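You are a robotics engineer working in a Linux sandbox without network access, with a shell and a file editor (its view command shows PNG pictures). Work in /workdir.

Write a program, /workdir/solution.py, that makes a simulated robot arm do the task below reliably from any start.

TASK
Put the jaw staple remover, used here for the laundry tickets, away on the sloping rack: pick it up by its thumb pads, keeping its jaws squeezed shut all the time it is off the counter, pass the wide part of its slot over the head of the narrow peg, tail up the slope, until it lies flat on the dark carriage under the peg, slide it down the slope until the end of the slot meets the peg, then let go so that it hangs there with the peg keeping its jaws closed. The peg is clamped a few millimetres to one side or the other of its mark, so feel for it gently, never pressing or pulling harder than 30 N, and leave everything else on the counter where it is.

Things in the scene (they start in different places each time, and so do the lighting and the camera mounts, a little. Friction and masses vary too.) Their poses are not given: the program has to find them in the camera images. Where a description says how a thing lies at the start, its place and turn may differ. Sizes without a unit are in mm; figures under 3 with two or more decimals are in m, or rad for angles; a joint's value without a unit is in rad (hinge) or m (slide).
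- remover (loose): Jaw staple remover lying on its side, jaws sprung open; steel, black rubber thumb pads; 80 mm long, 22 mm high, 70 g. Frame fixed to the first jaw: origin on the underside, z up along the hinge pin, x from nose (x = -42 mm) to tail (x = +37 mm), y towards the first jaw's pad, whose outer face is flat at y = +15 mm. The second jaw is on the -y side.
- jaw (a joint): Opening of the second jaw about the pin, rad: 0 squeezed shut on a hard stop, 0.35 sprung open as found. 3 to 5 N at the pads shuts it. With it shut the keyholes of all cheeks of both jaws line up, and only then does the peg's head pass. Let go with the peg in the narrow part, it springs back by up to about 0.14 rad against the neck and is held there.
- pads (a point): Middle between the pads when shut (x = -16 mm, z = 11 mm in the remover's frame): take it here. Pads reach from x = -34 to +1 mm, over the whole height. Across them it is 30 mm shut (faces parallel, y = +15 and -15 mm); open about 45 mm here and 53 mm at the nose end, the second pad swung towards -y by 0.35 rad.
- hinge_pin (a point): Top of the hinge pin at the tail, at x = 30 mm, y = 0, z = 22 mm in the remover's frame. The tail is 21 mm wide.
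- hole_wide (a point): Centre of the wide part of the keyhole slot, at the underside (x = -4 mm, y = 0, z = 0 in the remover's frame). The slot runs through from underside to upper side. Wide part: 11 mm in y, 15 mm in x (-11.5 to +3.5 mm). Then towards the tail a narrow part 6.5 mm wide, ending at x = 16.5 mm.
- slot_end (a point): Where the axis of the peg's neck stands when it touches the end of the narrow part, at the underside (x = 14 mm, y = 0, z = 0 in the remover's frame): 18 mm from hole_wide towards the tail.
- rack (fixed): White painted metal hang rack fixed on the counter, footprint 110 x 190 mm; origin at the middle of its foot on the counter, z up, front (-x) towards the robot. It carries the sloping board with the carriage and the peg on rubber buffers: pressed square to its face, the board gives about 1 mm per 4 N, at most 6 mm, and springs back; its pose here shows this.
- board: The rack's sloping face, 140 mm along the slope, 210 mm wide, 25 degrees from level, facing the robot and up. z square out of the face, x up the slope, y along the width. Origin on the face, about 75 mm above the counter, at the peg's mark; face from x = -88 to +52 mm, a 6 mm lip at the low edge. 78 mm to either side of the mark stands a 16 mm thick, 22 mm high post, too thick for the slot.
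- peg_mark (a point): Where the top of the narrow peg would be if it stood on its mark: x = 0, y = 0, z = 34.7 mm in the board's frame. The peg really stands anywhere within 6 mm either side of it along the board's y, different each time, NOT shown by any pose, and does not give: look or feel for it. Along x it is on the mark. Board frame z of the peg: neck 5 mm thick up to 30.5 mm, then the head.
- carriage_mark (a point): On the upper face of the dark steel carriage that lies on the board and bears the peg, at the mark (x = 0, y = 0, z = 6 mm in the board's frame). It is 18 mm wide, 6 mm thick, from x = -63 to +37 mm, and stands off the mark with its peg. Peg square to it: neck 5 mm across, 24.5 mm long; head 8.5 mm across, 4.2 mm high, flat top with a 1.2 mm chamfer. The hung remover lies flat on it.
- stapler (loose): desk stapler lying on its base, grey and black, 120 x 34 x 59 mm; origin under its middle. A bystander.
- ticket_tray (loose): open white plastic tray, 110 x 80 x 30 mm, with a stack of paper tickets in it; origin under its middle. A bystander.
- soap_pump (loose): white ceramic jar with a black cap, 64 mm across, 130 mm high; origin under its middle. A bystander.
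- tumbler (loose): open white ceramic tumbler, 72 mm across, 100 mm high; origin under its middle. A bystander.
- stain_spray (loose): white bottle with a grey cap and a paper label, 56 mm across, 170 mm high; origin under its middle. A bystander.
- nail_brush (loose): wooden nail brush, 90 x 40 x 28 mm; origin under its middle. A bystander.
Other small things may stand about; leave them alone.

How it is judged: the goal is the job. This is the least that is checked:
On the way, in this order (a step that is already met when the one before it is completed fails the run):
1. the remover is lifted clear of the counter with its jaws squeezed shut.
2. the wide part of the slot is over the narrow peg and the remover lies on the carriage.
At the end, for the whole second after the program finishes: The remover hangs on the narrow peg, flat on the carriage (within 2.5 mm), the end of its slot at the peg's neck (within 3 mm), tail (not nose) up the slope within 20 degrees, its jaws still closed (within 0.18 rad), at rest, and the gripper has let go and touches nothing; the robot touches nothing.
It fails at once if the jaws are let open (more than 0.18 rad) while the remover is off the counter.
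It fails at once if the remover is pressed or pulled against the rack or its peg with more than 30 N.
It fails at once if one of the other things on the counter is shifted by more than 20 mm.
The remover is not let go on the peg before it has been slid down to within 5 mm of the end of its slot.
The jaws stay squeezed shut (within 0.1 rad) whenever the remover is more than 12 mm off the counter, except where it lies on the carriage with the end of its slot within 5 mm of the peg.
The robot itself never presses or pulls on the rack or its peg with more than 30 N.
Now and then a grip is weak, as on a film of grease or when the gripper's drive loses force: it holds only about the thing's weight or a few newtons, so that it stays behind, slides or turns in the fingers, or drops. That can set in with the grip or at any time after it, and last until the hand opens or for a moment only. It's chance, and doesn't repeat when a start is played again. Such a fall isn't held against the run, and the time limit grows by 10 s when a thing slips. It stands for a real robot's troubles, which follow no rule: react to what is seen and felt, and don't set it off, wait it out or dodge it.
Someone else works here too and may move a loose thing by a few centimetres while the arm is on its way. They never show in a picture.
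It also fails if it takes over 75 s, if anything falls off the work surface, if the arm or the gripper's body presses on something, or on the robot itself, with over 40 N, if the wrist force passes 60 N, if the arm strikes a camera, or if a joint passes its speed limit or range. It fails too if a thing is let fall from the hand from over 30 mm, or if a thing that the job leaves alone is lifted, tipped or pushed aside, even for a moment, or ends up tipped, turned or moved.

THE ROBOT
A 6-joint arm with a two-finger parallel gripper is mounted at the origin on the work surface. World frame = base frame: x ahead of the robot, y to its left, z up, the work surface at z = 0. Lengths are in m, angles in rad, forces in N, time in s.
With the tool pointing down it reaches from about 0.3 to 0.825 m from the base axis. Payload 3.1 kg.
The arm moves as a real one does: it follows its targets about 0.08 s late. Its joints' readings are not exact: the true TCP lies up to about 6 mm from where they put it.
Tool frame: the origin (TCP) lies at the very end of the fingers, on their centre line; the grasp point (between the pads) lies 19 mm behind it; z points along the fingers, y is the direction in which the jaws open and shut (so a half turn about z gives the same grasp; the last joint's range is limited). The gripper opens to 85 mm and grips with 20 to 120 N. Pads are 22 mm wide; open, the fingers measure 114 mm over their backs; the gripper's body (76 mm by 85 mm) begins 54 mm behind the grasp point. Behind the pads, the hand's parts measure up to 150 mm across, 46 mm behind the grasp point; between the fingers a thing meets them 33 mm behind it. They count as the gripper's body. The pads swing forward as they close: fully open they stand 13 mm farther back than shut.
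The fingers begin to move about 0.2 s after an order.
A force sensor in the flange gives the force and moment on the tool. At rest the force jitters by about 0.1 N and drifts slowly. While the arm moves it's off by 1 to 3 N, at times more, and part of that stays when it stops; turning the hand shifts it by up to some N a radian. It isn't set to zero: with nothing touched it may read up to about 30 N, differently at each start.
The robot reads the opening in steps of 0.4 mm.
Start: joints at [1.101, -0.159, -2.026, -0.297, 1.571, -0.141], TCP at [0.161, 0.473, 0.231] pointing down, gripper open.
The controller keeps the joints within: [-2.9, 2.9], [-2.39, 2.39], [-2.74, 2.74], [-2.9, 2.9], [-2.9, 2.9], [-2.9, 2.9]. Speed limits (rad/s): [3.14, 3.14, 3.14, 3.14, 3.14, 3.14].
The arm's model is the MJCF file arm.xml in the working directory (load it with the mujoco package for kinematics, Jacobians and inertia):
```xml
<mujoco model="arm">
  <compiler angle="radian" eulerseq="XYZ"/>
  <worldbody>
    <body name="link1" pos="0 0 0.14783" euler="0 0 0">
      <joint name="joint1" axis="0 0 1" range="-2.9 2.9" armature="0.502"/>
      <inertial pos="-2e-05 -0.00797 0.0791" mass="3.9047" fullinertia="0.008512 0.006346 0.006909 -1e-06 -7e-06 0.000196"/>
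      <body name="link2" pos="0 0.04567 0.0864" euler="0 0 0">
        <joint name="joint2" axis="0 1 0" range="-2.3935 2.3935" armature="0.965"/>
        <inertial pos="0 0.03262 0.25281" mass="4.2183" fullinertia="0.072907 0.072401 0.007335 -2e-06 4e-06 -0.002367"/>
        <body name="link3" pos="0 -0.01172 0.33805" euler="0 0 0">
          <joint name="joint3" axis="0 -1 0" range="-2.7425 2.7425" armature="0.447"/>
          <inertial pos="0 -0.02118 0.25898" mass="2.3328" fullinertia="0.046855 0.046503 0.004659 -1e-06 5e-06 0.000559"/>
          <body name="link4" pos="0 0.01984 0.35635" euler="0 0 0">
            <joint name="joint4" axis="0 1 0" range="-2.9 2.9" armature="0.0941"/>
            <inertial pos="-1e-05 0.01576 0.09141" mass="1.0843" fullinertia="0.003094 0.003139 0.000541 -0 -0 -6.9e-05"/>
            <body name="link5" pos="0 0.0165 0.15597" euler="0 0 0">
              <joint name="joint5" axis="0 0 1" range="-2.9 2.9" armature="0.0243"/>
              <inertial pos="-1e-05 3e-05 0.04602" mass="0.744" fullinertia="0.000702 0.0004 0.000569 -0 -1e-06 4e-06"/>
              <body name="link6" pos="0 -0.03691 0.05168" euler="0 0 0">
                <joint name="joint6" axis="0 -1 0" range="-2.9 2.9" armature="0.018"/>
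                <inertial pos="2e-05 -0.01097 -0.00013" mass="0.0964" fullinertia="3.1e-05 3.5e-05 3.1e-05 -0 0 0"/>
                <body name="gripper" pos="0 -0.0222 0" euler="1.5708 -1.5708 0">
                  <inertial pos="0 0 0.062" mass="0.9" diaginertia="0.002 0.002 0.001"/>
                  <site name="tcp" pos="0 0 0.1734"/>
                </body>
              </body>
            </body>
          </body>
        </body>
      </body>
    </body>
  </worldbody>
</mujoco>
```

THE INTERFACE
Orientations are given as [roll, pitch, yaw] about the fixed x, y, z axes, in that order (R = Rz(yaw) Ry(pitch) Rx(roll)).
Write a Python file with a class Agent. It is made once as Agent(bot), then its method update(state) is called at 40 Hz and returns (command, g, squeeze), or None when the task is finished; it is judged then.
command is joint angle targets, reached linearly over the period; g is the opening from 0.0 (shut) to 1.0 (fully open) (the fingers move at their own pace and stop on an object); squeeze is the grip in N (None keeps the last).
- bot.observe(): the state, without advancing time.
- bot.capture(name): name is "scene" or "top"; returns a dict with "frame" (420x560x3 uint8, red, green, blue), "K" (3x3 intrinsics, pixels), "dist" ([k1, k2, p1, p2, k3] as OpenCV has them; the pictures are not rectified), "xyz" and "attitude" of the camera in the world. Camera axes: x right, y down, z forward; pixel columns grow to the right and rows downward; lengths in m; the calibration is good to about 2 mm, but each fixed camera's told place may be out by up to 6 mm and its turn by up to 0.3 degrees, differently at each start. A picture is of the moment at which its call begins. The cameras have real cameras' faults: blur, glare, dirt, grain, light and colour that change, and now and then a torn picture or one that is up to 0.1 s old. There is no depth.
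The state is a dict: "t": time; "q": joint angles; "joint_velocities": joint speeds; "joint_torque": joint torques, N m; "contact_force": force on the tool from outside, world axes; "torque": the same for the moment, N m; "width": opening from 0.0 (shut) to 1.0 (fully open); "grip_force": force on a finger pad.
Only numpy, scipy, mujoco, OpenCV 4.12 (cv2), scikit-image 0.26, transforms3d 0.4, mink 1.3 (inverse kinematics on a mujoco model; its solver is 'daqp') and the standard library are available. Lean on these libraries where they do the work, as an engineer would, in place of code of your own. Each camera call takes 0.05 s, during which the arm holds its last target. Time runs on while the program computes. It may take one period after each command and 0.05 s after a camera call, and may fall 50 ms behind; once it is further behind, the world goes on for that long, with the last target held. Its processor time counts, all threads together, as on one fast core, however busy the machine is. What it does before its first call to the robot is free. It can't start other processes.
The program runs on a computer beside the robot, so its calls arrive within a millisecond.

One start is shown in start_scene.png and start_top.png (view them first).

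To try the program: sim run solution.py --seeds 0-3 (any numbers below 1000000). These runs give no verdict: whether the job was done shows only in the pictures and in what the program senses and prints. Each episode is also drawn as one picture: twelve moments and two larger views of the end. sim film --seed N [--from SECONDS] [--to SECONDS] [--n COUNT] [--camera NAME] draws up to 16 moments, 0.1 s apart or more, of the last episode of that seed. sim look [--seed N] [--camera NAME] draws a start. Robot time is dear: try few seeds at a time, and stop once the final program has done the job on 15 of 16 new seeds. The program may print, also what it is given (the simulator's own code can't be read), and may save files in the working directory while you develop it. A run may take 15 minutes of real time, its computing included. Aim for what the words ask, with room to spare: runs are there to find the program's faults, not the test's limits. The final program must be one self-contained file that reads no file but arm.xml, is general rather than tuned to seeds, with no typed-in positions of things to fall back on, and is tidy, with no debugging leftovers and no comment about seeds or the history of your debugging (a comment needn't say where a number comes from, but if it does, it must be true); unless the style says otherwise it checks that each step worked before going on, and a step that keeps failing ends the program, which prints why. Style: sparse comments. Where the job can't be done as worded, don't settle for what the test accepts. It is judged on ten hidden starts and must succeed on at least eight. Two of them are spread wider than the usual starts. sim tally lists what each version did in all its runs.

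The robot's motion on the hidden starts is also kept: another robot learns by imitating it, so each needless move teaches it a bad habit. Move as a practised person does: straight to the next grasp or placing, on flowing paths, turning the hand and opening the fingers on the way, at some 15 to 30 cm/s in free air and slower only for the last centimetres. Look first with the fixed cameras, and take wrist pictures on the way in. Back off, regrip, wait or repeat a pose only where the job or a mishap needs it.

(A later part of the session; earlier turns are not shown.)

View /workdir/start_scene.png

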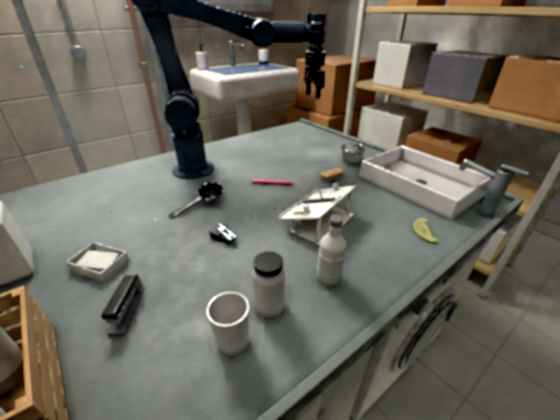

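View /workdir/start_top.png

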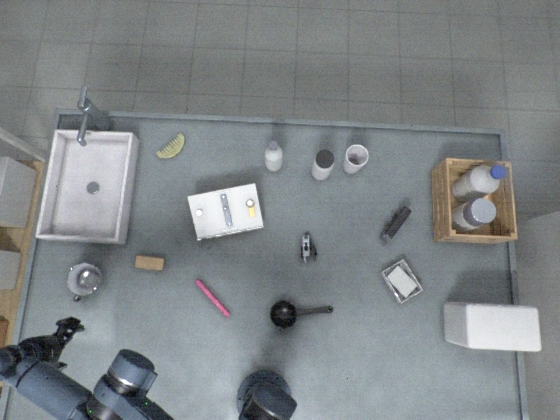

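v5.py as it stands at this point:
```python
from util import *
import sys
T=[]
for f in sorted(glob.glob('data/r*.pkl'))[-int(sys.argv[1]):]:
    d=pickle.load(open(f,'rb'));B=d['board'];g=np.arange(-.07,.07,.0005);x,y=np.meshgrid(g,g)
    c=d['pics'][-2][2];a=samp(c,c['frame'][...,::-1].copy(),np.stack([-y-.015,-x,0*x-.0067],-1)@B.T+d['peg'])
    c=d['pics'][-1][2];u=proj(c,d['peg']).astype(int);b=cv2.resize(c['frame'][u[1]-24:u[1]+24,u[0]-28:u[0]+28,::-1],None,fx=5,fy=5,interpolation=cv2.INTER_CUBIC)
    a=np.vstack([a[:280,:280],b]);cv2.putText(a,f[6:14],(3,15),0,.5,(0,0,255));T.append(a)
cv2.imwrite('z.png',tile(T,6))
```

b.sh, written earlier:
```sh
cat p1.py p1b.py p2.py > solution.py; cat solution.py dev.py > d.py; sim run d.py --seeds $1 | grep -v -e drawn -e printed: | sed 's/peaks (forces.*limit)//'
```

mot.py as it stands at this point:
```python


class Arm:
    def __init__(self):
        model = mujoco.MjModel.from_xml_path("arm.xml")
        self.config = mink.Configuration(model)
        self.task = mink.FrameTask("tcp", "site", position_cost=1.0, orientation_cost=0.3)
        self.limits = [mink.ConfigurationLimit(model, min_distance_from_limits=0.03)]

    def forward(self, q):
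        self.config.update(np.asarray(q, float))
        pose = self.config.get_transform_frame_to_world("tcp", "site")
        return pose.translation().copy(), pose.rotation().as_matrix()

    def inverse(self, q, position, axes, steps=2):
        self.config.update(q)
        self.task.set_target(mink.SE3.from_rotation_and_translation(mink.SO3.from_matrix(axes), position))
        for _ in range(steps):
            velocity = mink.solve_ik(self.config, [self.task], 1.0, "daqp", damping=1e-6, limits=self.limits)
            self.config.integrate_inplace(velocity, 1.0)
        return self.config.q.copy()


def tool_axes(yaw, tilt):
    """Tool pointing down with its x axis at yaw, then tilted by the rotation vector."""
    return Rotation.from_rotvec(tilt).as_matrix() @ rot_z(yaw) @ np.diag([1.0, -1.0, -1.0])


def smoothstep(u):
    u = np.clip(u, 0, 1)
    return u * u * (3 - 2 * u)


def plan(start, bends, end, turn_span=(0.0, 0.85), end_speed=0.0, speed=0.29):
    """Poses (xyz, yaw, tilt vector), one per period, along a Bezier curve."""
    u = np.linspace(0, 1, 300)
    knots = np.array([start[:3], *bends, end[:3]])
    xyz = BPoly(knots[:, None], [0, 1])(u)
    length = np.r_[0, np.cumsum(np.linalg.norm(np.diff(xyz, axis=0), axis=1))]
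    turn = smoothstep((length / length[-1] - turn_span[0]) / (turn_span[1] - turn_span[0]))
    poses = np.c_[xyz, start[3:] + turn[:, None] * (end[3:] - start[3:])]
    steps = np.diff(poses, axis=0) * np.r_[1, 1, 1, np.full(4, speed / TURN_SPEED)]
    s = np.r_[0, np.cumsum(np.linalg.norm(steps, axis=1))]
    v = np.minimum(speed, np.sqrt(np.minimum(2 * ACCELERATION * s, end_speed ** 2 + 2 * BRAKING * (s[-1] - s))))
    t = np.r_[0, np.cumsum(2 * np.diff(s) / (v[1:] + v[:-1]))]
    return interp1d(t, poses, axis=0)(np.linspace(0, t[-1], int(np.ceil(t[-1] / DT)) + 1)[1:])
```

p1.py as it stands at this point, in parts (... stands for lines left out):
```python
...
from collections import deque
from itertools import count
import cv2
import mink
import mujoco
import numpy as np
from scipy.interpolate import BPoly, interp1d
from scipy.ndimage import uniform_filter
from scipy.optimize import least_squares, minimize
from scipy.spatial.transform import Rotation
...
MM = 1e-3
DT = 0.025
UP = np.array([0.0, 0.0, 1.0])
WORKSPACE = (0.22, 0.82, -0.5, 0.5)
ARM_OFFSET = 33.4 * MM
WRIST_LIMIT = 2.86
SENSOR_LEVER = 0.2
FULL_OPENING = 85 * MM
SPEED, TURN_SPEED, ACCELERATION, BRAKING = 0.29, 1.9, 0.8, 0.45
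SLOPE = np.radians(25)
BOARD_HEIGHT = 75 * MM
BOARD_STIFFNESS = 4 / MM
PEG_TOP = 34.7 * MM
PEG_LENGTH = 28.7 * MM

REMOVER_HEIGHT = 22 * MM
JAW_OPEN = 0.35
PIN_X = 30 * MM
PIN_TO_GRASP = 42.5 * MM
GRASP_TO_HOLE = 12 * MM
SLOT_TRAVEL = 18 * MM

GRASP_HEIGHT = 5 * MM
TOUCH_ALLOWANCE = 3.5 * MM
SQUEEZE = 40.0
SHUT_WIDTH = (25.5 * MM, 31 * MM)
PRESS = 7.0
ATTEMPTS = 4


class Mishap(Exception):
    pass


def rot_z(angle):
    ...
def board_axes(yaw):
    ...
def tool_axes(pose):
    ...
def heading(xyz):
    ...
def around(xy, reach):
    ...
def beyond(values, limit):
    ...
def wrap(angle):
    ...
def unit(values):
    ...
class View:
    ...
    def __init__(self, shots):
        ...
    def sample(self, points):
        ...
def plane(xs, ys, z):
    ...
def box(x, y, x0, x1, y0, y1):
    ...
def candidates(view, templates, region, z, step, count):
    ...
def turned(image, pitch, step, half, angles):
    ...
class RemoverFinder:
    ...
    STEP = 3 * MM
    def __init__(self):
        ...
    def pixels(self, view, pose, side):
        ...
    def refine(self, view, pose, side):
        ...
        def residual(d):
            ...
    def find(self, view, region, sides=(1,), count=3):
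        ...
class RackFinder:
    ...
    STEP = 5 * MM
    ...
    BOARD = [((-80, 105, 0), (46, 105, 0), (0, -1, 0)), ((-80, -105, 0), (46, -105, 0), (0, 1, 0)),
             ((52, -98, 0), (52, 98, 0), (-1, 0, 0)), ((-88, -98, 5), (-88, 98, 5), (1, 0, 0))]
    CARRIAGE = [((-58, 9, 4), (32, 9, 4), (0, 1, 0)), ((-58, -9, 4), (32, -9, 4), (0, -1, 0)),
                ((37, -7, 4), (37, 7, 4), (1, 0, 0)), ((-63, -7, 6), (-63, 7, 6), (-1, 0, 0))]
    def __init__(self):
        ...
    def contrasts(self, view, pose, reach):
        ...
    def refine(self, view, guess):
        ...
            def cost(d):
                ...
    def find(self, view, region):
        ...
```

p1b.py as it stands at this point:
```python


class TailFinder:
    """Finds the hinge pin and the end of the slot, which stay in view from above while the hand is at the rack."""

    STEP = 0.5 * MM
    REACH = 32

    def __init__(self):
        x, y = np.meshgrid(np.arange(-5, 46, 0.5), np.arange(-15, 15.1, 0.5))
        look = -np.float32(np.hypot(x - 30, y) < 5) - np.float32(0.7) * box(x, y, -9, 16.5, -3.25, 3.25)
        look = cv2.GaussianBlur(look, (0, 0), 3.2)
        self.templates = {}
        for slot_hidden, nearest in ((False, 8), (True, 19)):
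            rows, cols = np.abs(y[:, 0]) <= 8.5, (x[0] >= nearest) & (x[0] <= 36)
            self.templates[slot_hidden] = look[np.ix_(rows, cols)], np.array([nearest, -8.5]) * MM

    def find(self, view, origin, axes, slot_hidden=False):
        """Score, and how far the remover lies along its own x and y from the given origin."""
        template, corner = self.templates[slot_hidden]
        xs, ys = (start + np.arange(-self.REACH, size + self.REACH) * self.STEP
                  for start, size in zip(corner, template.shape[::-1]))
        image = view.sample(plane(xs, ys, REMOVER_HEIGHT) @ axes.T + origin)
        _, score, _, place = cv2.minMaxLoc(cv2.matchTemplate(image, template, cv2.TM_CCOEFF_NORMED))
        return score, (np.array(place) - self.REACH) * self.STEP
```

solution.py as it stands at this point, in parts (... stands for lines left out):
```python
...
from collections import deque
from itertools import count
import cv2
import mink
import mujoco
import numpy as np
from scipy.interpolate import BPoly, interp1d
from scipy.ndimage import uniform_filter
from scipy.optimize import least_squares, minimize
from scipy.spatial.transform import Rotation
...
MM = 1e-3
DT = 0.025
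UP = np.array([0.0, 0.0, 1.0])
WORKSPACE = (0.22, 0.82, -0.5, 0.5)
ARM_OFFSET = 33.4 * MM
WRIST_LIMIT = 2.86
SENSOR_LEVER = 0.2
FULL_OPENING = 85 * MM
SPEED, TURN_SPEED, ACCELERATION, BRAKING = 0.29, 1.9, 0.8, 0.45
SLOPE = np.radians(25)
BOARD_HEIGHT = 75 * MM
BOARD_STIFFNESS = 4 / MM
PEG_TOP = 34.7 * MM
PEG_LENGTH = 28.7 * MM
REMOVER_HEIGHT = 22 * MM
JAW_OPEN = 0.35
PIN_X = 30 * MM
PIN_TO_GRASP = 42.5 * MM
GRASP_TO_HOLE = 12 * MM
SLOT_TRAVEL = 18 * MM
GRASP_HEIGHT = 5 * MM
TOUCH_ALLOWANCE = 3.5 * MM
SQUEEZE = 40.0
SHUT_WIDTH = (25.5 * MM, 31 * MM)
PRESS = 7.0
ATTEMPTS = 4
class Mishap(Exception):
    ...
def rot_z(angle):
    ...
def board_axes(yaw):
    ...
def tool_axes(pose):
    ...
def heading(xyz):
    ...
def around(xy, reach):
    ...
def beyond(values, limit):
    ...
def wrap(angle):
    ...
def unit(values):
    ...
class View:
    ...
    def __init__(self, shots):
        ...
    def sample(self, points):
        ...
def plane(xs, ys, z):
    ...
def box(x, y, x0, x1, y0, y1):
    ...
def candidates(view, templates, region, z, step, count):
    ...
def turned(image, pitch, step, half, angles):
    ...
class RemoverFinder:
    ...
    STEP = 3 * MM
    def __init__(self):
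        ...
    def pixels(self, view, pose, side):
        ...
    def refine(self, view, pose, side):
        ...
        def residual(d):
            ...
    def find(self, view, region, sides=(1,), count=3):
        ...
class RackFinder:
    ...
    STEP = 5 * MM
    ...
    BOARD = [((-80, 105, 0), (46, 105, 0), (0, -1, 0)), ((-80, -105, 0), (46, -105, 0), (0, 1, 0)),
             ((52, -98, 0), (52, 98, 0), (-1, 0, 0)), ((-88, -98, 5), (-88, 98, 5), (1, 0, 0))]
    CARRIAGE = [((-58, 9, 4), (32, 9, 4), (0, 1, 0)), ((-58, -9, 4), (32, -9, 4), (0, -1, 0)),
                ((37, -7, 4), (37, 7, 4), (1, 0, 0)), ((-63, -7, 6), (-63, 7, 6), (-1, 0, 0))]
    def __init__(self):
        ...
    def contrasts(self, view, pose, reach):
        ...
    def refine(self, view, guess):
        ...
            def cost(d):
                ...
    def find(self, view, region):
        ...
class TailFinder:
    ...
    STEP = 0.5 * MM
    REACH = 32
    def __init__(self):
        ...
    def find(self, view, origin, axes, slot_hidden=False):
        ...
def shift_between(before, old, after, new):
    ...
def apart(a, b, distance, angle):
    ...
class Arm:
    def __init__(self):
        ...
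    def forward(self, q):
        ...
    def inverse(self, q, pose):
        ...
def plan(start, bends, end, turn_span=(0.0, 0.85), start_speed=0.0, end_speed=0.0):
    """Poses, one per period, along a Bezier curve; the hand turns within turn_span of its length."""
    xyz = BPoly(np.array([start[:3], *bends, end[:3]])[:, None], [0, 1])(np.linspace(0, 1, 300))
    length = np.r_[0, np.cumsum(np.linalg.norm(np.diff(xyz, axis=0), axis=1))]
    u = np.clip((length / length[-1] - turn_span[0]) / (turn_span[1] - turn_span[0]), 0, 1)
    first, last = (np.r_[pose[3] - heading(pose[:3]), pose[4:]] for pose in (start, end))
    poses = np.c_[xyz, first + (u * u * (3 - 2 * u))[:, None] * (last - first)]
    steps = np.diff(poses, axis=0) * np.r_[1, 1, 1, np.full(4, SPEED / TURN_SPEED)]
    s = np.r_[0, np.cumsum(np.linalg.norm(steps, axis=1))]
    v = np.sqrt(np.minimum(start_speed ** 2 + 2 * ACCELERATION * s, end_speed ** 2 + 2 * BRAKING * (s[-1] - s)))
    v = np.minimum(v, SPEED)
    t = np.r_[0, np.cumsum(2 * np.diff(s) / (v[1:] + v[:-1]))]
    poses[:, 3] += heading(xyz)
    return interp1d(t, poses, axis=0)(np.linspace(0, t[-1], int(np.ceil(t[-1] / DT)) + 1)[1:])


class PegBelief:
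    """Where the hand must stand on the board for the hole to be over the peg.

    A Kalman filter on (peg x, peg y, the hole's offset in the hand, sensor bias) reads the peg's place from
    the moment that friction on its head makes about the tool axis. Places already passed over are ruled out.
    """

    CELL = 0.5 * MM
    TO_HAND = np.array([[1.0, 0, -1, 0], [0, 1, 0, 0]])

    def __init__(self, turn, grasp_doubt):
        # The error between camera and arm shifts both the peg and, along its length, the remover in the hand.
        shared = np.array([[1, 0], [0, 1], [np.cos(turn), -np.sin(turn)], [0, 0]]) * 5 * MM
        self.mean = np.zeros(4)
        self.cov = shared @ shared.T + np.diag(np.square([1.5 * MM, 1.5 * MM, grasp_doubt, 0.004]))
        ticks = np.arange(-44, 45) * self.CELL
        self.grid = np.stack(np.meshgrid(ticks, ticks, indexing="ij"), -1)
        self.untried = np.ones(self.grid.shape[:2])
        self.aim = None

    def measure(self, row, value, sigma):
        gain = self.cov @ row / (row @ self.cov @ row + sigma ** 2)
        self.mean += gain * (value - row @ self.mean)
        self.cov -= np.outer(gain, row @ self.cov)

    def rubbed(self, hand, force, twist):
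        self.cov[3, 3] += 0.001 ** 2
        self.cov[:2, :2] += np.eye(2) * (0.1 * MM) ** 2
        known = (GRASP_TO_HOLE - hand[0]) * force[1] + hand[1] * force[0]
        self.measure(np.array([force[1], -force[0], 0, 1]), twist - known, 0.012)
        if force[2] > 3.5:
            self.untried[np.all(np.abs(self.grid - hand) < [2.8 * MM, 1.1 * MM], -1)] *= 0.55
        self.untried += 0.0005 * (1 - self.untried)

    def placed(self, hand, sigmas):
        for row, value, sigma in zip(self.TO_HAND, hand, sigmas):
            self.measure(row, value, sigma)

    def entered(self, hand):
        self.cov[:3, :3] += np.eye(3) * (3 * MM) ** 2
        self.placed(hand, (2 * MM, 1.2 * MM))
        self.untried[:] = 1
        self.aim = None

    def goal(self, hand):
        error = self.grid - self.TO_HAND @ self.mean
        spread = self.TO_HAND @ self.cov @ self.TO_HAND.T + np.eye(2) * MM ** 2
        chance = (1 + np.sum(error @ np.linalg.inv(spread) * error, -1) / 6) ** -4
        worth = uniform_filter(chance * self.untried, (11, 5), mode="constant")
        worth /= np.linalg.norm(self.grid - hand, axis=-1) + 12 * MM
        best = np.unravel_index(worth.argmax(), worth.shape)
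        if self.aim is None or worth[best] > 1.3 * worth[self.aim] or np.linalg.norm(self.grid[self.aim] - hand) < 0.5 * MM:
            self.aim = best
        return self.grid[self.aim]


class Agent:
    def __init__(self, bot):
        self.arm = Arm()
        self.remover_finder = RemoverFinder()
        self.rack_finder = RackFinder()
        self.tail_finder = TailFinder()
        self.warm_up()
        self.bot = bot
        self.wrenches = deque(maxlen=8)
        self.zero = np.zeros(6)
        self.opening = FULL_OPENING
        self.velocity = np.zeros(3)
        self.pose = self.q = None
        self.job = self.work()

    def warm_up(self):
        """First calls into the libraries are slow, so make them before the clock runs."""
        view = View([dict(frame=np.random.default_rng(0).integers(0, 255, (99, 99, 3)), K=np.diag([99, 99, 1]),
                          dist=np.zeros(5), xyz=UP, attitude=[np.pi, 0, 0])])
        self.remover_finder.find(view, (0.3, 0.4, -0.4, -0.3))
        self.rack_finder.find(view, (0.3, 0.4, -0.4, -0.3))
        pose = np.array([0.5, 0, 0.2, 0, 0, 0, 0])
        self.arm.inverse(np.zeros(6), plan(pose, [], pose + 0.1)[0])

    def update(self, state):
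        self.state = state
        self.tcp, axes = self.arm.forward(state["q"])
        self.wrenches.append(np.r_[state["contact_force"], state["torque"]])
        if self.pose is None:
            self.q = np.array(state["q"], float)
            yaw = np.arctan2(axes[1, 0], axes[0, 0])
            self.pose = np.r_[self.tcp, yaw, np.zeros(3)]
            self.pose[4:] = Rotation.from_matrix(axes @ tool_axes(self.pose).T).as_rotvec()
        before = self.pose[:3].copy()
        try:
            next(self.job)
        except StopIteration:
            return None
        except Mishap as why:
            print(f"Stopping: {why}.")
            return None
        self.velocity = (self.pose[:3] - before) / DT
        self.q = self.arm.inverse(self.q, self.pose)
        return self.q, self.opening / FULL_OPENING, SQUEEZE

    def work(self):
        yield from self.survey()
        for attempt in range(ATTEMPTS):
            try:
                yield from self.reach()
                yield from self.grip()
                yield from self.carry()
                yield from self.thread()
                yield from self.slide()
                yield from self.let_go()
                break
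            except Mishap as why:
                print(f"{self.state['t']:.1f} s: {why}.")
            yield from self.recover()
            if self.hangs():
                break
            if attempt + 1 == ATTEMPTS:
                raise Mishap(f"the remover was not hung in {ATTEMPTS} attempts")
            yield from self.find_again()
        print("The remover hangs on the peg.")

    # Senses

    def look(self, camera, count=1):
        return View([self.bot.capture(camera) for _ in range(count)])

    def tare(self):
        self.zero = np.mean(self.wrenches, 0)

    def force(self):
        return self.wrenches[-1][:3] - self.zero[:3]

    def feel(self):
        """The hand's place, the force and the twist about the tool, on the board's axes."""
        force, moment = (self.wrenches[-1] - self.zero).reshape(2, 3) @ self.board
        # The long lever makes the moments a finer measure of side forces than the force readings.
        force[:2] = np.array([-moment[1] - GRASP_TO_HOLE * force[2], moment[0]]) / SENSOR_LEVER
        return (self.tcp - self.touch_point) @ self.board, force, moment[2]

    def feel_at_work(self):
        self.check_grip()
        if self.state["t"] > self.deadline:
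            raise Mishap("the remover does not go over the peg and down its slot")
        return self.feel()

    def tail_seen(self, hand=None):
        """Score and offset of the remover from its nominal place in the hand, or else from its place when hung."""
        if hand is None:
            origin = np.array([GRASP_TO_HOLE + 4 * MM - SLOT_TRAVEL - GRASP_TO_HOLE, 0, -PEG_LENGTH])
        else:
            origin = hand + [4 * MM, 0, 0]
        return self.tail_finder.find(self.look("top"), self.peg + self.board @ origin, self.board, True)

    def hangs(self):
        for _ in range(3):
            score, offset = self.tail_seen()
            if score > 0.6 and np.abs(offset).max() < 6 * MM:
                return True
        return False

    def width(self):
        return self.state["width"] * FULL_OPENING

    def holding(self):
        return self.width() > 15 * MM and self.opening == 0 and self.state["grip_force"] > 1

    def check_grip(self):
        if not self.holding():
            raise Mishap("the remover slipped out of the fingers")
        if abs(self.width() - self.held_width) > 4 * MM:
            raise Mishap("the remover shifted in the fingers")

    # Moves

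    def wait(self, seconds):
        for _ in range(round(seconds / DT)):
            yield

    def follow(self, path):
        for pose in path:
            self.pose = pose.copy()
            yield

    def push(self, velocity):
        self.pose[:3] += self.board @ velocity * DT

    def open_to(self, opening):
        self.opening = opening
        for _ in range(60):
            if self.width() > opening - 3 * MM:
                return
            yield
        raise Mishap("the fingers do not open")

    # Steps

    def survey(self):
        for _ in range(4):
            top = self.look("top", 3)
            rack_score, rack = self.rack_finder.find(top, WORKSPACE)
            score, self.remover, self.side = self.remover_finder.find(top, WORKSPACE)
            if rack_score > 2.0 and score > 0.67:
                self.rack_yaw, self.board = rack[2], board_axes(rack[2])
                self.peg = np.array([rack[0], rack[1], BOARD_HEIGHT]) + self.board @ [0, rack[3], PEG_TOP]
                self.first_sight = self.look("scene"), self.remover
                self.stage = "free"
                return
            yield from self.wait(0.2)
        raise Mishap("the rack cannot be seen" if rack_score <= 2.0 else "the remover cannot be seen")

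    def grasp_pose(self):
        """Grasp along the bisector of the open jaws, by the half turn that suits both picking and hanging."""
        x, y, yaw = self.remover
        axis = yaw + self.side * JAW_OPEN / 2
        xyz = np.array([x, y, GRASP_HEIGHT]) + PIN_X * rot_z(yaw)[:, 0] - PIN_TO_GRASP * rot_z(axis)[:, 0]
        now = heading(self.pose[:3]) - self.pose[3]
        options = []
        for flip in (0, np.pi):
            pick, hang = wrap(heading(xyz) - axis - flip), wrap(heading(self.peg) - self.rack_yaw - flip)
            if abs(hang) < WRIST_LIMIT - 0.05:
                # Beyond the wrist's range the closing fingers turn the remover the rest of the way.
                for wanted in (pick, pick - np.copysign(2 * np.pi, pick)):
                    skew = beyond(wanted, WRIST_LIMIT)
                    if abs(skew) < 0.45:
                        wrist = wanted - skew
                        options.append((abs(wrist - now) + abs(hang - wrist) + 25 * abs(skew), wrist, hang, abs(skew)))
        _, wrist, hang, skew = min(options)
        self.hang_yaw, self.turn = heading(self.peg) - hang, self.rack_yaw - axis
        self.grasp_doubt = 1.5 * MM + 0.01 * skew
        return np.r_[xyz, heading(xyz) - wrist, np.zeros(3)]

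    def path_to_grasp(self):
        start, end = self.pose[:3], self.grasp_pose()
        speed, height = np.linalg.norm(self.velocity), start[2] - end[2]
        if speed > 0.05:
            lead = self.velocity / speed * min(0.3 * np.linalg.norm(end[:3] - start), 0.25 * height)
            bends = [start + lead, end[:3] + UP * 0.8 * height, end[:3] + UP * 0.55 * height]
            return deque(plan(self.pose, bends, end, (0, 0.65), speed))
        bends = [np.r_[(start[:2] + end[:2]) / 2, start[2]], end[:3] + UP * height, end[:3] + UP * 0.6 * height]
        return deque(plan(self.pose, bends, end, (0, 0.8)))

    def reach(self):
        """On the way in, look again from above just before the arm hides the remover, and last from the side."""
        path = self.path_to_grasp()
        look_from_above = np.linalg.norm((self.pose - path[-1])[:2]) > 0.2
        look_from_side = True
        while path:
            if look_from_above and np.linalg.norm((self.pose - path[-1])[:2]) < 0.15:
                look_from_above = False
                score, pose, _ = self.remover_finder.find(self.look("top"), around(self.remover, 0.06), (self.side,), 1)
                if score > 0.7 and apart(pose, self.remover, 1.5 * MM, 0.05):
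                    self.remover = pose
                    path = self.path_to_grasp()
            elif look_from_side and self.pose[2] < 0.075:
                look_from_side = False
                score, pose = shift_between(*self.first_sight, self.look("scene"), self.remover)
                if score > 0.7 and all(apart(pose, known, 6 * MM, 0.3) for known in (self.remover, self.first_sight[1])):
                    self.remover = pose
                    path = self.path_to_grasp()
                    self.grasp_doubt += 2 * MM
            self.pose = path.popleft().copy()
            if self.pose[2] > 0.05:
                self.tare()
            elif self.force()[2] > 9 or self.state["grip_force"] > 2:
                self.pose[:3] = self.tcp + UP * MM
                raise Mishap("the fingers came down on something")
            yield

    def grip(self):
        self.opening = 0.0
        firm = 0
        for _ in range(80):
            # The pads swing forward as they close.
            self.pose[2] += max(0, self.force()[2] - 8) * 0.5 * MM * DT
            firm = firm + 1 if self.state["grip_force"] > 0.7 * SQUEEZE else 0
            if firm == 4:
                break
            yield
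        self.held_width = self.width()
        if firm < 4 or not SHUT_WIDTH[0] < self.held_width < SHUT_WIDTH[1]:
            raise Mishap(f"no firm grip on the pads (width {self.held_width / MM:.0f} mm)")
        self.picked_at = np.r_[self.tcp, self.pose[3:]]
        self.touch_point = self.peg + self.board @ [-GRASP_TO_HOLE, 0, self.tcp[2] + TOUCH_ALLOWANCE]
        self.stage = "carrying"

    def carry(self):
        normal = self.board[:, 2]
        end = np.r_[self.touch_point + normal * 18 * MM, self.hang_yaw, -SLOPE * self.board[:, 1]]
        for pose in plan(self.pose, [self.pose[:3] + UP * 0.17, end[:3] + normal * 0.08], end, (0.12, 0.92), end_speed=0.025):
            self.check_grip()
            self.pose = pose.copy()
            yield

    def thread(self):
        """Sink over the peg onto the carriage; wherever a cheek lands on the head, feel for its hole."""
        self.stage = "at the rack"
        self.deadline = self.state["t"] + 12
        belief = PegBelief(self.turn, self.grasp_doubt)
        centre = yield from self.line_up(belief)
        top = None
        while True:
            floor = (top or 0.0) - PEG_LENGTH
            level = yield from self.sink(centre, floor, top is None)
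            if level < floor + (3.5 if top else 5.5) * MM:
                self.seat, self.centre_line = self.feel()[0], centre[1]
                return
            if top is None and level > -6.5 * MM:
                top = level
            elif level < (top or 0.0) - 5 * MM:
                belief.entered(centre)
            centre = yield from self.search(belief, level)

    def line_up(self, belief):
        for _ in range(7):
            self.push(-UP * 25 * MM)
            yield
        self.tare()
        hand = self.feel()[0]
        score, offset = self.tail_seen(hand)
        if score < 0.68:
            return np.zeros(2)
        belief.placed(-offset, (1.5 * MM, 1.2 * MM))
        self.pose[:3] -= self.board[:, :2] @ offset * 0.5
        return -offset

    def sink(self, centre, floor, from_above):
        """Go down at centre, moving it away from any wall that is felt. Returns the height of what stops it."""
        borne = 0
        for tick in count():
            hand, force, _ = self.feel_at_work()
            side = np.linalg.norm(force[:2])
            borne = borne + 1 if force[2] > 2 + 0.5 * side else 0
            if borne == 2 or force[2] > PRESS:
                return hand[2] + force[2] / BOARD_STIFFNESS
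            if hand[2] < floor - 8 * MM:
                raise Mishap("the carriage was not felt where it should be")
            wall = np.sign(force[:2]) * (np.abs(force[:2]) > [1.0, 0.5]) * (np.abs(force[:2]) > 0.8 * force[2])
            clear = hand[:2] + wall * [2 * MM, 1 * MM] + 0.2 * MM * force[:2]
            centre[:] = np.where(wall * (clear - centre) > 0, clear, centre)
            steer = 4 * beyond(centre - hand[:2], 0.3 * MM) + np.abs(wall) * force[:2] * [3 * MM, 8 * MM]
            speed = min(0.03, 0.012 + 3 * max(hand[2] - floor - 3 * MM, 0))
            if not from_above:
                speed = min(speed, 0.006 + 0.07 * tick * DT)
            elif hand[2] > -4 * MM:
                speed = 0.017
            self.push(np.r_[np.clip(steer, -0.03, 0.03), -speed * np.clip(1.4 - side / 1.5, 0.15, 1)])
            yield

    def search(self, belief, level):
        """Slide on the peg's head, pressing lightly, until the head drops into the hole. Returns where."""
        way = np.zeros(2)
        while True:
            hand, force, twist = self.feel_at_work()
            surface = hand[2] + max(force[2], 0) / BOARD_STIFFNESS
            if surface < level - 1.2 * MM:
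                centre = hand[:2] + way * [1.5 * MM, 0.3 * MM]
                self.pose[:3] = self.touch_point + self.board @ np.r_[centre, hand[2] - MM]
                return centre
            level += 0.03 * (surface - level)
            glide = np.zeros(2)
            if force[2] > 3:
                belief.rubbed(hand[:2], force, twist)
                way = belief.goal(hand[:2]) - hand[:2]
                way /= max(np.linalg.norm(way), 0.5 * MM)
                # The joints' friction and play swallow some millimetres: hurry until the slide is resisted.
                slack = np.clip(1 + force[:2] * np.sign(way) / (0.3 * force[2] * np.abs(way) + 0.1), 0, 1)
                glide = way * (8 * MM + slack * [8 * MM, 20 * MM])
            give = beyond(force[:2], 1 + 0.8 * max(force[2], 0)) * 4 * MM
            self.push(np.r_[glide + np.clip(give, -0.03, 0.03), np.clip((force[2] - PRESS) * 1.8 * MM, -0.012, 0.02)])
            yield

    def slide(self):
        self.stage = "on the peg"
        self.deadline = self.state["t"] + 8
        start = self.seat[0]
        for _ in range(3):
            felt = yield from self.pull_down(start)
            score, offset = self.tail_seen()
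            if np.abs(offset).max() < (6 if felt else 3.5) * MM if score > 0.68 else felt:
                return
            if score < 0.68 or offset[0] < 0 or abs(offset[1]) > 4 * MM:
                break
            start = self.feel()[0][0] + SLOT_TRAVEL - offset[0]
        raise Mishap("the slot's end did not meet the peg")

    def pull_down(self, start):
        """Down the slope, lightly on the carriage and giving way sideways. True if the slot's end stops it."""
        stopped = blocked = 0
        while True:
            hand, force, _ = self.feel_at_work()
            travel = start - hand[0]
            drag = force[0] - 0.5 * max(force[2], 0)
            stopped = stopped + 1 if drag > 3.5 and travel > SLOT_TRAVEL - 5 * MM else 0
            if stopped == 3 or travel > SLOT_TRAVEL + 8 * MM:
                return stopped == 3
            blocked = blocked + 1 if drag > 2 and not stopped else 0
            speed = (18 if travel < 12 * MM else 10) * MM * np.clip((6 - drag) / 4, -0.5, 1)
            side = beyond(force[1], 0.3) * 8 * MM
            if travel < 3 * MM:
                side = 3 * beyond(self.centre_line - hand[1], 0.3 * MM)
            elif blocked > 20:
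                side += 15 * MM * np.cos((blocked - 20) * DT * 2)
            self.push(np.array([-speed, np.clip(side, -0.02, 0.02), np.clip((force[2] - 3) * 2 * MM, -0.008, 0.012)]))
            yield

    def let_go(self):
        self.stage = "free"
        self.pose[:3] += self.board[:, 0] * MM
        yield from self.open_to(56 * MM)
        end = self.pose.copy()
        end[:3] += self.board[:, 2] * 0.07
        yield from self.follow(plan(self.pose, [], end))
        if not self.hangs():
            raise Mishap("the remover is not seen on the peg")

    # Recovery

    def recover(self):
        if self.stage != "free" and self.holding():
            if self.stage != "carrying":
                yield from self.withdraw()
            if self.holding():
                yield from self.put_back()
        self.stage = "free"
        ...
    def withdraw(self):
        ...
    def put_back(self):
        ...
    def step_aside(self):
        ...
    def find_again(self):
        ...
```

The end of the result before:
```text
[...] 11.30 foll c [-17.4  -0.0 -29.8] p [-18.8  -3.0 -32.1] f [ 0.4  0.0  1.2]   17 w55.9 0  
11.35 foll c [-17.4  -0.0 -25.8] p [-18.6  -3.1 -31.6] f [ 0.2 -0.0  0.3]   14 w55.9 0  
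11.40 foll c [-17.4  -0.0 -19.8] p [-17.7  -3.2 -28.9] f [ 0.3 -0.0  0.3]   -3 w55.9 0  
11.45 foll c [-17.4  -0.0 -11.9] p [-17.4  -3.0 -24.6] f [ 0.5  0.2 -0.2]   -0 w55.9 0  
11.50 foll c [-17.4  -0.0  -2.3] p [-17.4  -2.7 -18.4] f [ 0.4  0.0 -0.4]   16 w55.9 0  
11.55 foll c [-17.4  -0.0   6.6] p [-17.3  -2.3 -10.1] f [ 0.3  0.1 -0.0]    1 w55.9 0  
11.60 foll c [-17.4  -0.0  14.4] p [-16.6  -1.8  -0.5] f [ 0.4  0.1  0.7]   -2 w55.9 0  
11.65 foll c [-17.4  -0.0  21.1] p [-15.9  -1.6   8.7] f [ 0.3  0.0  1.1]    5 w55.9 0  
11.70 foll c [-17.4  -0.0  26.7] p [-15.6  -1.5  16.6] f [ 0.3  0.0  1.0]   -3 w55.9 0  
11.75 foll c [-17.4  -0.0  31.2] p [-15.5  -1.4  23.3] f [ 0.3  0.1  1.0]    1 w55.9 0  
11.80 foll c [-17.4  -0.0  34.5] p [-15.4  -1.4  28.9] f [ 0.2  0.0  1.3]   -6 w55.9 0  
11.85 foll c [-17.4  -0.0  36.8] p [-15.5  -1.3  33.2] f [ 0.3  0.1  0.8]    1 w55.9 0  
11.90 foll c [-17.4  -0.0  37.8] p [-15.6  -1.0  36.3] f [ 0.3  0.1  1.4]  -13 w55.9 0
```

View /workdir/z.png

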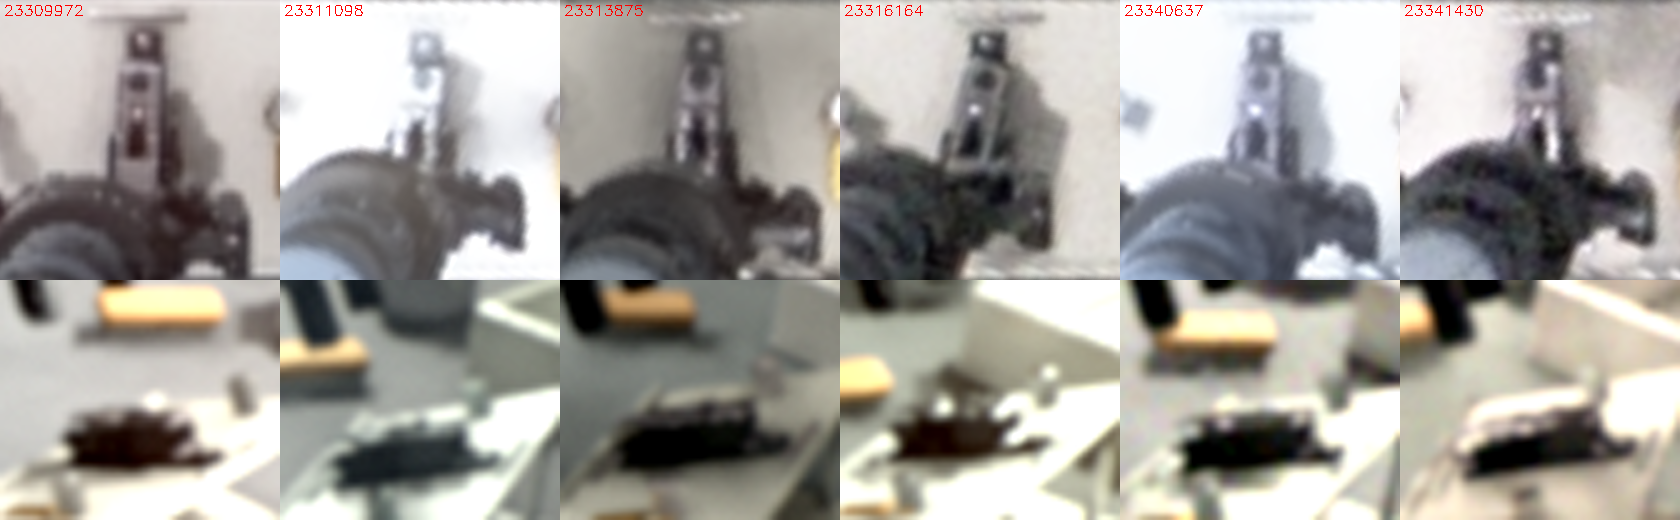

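```bash
cd /workdir; python - <<'E'
s=open('p2.py').read()
def rep(a,b):
    global s
    assert a in s,a
    s=s.replace(a,b)
a=s.index('    def line_up');b=s.index('    def search')
s=s[:a]+'''    def line_up(self, belief):
        """While coming down on the peg, see where the remover lies in the hand and shift the hole over it."""
        for _ in range(8):
            self.push(-UP * 25 * MM)
            yield
        self.tare()
        score, offset = self.tail_seen(self.feel()[0])
        if score < TAIL_SCORE:
            return np.zeros(2)
        belief.placed(-offset, (1.5 * MM, 1.2 * MM))
        ticks = 8 + round(2 * np.abs(offset).max() / MM)
        for share in np.diff(smoothstep(np.linspace(0, 1, ticks + 1))):
            self.push(np.r_[-offset * share / DT, -min(0.02, 8 * MM / (ticks * DT))])
            yield
        return -offset

    def sink(self, centre, floor, from_above):
        """Go down at centre, moving it away from any wall that is felt. Returns the height of what stops it."""
        borne = 0
        for tick in count():
            hand, force, _ = self.feel_at_work()
            side = np.linalg.norm(force[:2])
            borne = borne + 1 if force[2] > 2 + 0.5 * side else 0
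            if borne == 2 or force[2] > PRESS:
                return hand[2] + force[2] / BOARD_STIFFNESS
            if hand[2] < floor - 8 * MM:
                raise Mishap("the carriage was not felt where it should be")
            wall = np.sign(force[:2]) * (np.abs(force[:2]) > np.maximum([1.2, 0.5], 0.8 * force[2]))
            wall *= hand[2] < floor + PEG_LENGTH + 3 * MM
            clear = hand[:2] + wall * [2 * MM, 1 * MM] + 0.2 * MM * force[:2]
            centre[:] = np.where(wall * (clear - centre) > 0, clear, centre)
            steer = 6 * (centre - self.target()[:2]) + np.abs(wall) * force[:2] * [3 * MM, 10 * MM]
            speed = min(0.035, 0.012 + 3.5 * max(hand[2] - floor - 2 * MM, 0))
            if not from_above:
                speed = min(speed, 0.006 + 0.07 * tick * DT)
            elif hand[2] > -5 * MM:
                speed = 0.018
            self.push(np.r_[np.clip(steer, -0.03, 0.03), -speed * np.clip(1.4 - side / 1.5, 0.15, 1)])
            yield

'''+s[b:]
a=s.index('    def slide');b=s.index('    # Recovery')
s=s[:a]+'''    def slide(self):
        self.stage = "on the peg"
        self.deadline = self.state["t"] + 8
        start = self.seat[0]
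        for _ in range(3):
            felt = yield from self.pull_down(start)
            score, offset = self.tail_seen(HUNG)
            seen = score > TAIL_SCORE
            if (np.abs(offset).max() < (5 if felt else 3) * MM) if seen else felt:
                return
            if not seen or offset[0] < 0 or abs(offset[1]) > 4 * MM:
                break
            start = self.feel()[0][0] + SLOT_TRAVEL - offset[0]
        raise Mishap("the slot's end did not meet the peg")

    def pull_down(self, start):
        """Down the slope, lightly on the carriage and giving way sideways. True if the slot's end stops it."""
        stopped = blocked = 0
        while True:
            hand, force, _ = self.feel_at_work()
            travel = start - hand[0]
            in_slot = travel > SLOT_TRAVEL - 5 * MM
            drag = force[0] - 0.5 * max(force[2], 0)
            stopped = stopped + 1 if drag > 3.5 and in_slot else 0
            if stopped == 3 or travel > SLOT_TRAVEL + 8 * MM:
                return stopped == 3
            speed = np.clip(((6 if in_slot else 3.5) - drag) * 6 * MM, -0.02, 0.01 if in_slot else 0.017)
            side = beyond(force[1], 0.3) * 10 * MM
            blocked = blocked + 1 if not in_slot and (blocked or drag > 2.5) else 0
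            if not blocked and travel < 7 * MM:
                side += 3 * beyond(self.centre_line - hand[1], 0.3 * MM)
            elif blocked > 50:
                side += 20 * MM * np.cos((blocked - 50) * DT * 2.5)
            side -= 10 * beyond(self.target()[1] - hand[1], 7 * MM)
            self.push(np.array([-speed, np.clip(side, -0.02, 0.02), np.clip((force[2] - 4) * 1.3 * MM, -0.008, 0.012)]))
            yield

    def let_go(self):
        self.stage = "free"
        self.pose[:3] = self.tcp
        yield from self.open_to(56 * MM)
        end = self.pose.copy()
        end[:3] += self.board[:, 2] * 0.07
        yield from self.follow(plan(self.pose, [], end))
        if not self.hangs():
            raise Mishap("the remover is not seen on the peg")

'''+s[b:]
a=s.index('    def tail_seen');b=s.index('    def width')
s=s[:a]+'''    def target(self):
        return (self.pose[:3] - self.touch_point) @ self.board

    def tail_seen(self, hole):
        """Score, and the remover's offset from having its hole at the given place relative to the peg's top."""
        return self.tail_finder.find(self.look("top"), self.peg + self.board @ hole, self.board)

    def hangs(self):
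        sightings = (self.tail_seen(HUNG) for _ in range(3))
        return any(score > 0.6 and np.abs(offset).max() < 6 * MM for score, offset in sightings)

'''+s[b:]
rep("first + (u * u * (3 - 2 * u))[:, None]","first + u[:, None]")
rep("u = np.clip((length / length[-1] - turn_span[0]) / (turn_span[1] - turn_span[0]), 0, 1)","u = smoothstep((length / length[-1] - turn_span[0]) / (turn_span[1] - turn_span[0]))")
rep("normal * 18 * MM, self.hang_yaw","normal * 20 * MM, self.hang_yaw")
open('p2.py','w').write(s)
s=open('p1.py').read()
rep("def wrap(","def smoothstep(u):\n    u = np.clip(u, 0, 1)\n    return u * u * (3 - 2 * u)\n\n\ndef wrap(")
rep("SLOT_TRAVEL = 18 * MM\n","SLOT_TRAVEL = 18 * MM\nHUNG = np.array([-SLOT_TRAVEL, 0, -PEG_LENGTH])\n")
rep("ATTEMPTS = 4\n","TAIL_SCORE = 0.68\nATTEMPTS = 4\n")
open('p1.py','w').write(s)
open('p1b.py','w').write('''

class TailFinder:
    """Finds the hinge pin, which stays in view from above while the hand is at the rack."""

    STEP = 0.5 * MM
    REACH = 32
    HOLE_TO_PIN = 34 * MM
    BIAS = np.array([-1.2, 0]) * MM

    def __init__(self):
        self.xs, self.ys = np.arange(-22, 13) * self.STEP, np.arange(-17, 18) * self.STEP
        self.template = np.float32(np.tanh((np.hypot(*np.meshgrid(self.xs, self.ys)) - 5 * MM) / (2 * MM)))

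    def find(self, view, hole, axes):
        xs, ys = (ticks[0] + np.arange(-self.REACH, len(ticks) + self.REACH) * self.STEP for ticks in (self.xs, self.ys))
        image = view.sample(plane(xs + self.HOLE_TO_PIN, ys, REMOVER_HEIGHT) @ axes.T + hole)
        _, score, _, place = cv2.minMaxLoc(cv2.matchTemplate(image, self.template, cv2.TM_CCOEFF_NORMED))
        return score, (np.array(place) - self.REACH) * self.STEP - self.BIAS
''')
E
sh b.sh 7-14; python v5.py 8
```

View /workdir/z.png

```text
seed 7: ran (13.35 s, 0.35 s of it while the program computed)
  : {'wrist_N': 8.87, 'joint_speed': 0.32}
      top 0.87 [518.5 -15.9  18.3] 1
      top 0.86 [518.6 -15.8  18.1] 1
      side 1.00 [0. 0. 0.]
      width 27.0 z 6.2 turn -0
      tail 0.95 [0.2 1. ]
      top None seat [  0.2   0.3 -33.6] centre [-0.2  0.4]
      tail 0.96 [-0.8  0.5]
      end [-19.5   0.2 -33.5] [ 7.6 -0.9  3.2]
      tail 0.93 [-0.8  0.5]
    The remover hangs on the peg.
      reach@0.0 grip@3.7 carry@4.4 thread@6.3 slide@9.0 let_go@10.8 end@11.9
      data/r23486479.pkl
seed 8: ran (13.8 s, 0.47 s of it while the program computed)
  : {'wrist_N': 11.36, 'joint_speed': 0.33}; upsets: ['remover was moved 16 mm at 3.3 s']
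      top 0.85 [ 443.3 -206.7  319.9] 1
      top 0.84 [ 443.4 -206.8  319.8] 1
      side 0.99 [10.  12.5  0. ]
      width 27.4 z 6.3 turn 35
      tail 0.91 [ 0.7 -0.5]
      top None seat [ -0.7   3.3 -31.8] centre [-0.7  2.4]
      tail 0.89 [1.7 0. ]
      end [-18.1   1.5 -32.6] [9.5 1.6 5.5]
      tail 0.88 [1.2 2. ]
    The remover hangs on the peg.
      reach@0.0 grip@4.2 carry@4.9 thread@7.2 slide@9.9 let_go@11.2 end@12.3
      data/r23486383.pkl
seed 9: ran (12.84 s, 0.39 s of it while the program computed)
  : {'wrist_N': 14.08, 'joint_speed': 0.27}; upsets: ['remover was moved 22 mm at 3.0 s']
      top 0.91 [558.1 -92.2 334.2] 1
      top 0.88 [558.1 -92.3 333.7] 1
      side 0.95 [-20. -10.   0.]
      width 27.4 z 6.9 turn 18
      tail 0.92 [5.2 1. ]
      top None seat [ -5.   -0.9 -28.7] centre [-5.2 -1. ]
      tail 0.89 [ 0.2 -1. ]
      end [-21.8  -2.  -29.1] [9.  1.3 4.5]
      tail 0.91 [0.2 0.5]
    The remover hangs on the peg.
      reach@0.0 grip@4.0 carry@4.7 thread@6.7 slide@9.0 let_go@10.2 end@11.4
      data/r23486629.pkl
seed 10: ran (24.8 s, 0.35 s of it while the program computed)
  : {'wrist_N': 15.51, 'joint_speed': 0.32}
      top 0.89 [511.9 -62.4 329.2] 1
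      top 0.86 [512.  -62.6 329. ] 1
      side 0.98 [0. 0. 0.]
      width 27.0 z 6.5 turn 27
      tail 0.68 [10.2 -1. ]
      top -2.7 seat [ -8.    2.5 -32. ] centre [-8.3  2.9]
      tail 0.73 [9.2 0.5]
    17.4 s: the remover does not go over the peg and down its slot.
      end [-21.6   1.3 -31.6] [ 6.7 -0.6  3.3]
    Stopping: the remover is caught on the peg.
      reach@0.0 grip@3.8 carry@4.5 thread@6.3 (S-4) slide@9.4 recover@17.4 end@23.4
      data/r23506694.pkl
seed 11: ran (13.32 s, 0.27 s of it while the program computed)
  : {'wrist_N': 10.97, 'joint_speed': 0.31}
      top 0.93 [ 508.5 -169.1   -3.5] 1
      top 0.89 [ 508.8 -169.1   -5. ] 1
      side 0.99 [0. 0. 0.]
      width 26.6 z 6.3 turn -3
      tail 0.90 [3.7 3. ]
      top -5.7 seat [ -5.4   0.1 -34.1] centre [-5.4 -0.3]
      tail 0.93 [0.7 0.5]
      end [-22.   -0.8 -34.2] [7.7 1.1 2.3]
      tail 0.87 [0.7 1. ]
    The remover hangs on the peg.
      reach@0.0 grip@4.0 carry@4.7 thread@6.8 (S-7) slide@9.5 let_go@10.7 end@11.9
      data/r23533125.pkl
seed 12: ran (12.98 s, 0.31 s of it while the program computed)
  : {'wrist_N': 9.04, 'joint_speed': 0.3}
      top 0.83 [546.9 -97.3  14.6] 1
      top 0.81 [546.7 -97.3  14.2] 1
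      side 0.99 [0. 0. 0.]
      width 27.0 z 6.4 turn -2
      tail 0.96 [2.7 2.5]
      top None seat [ -2.4  -1.8 -31.2] centre [-2.7 -1.7]
      tail 0.93 [0.7 0. ]
      end [-20.9  -2.3 -31.5] [ 7.2 -1.3  4. ]
      tail 0.94 [0.7 1. ]
    The remover hangs on the peg.
      reach@0.0 grip@4.0 carry@4.7 thread@6.5 slide@9.0 let_go@10.4 end@11.5
      data/r23533113.pkl
seed 13: ran (13.22 s, 0.17 s of it while the program computed)
  : {'wrist_N': 13.41, 'joint_speed': 0.33}; upsets: ['remover was moved 32 mm at 2.6 s']
      top 0.91 [ 484.2 -189.6  335.9] 1
      top 0.70 [ 466.2 -219.6  336. ] 1
      side 0.96 [-15.  -27.5   0. ]
      width 27.4 z 6.5 turn 37
      tail 0.96 [0.7 0.5]
      top None seat [ -0.4  -0.5 -29.8] centre [-0.7 -0.5]
      tail 0.91 [-0.3 -0.5]
      end [-19.   -0.7 -29.9] [ 8.5 -1.3  3.9]
      tail 0.92 [0.2 0.5]
    The remover hangs on the peg.
      reach@0.0 grip@4.0 carry@4.7 thread@6.9 slide@9.3 let_go@10.6 end@11.8
      data/r23534016.pkl
seed 14: ran (14.07 s, 0.5 s of it while the program computed)
  : {'wrist_N': 12.46, 'joint_speed': 0.3}
      top 0.80 [ 488.6 -211.7   30.3] 1
      top 0.79 [ 488.5 -211.7   29.9] 1
      side 0.99 [0. 0. 0.]
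      width 27.0 z 7.0 turn -20
      tail 0.98 [2.2 6. ]
      top None seat [ -2.1  -5.8 -32.1] centre [-2.2 -5.8]
      tail 0.96 [-0.3  0. ]
      end [-20.4  -5.7 -32.8] [ 9.3 -0.6  4.9]
      tail 0.98 [0.2 1. ]
    The remover hangs on the peg.
      reach@0.0 grip@4.5 carry@5.2 thread@7.4 slide@10.1 let_go@11.5 end@12.6
      data/r23551148.pkl
8 run
```

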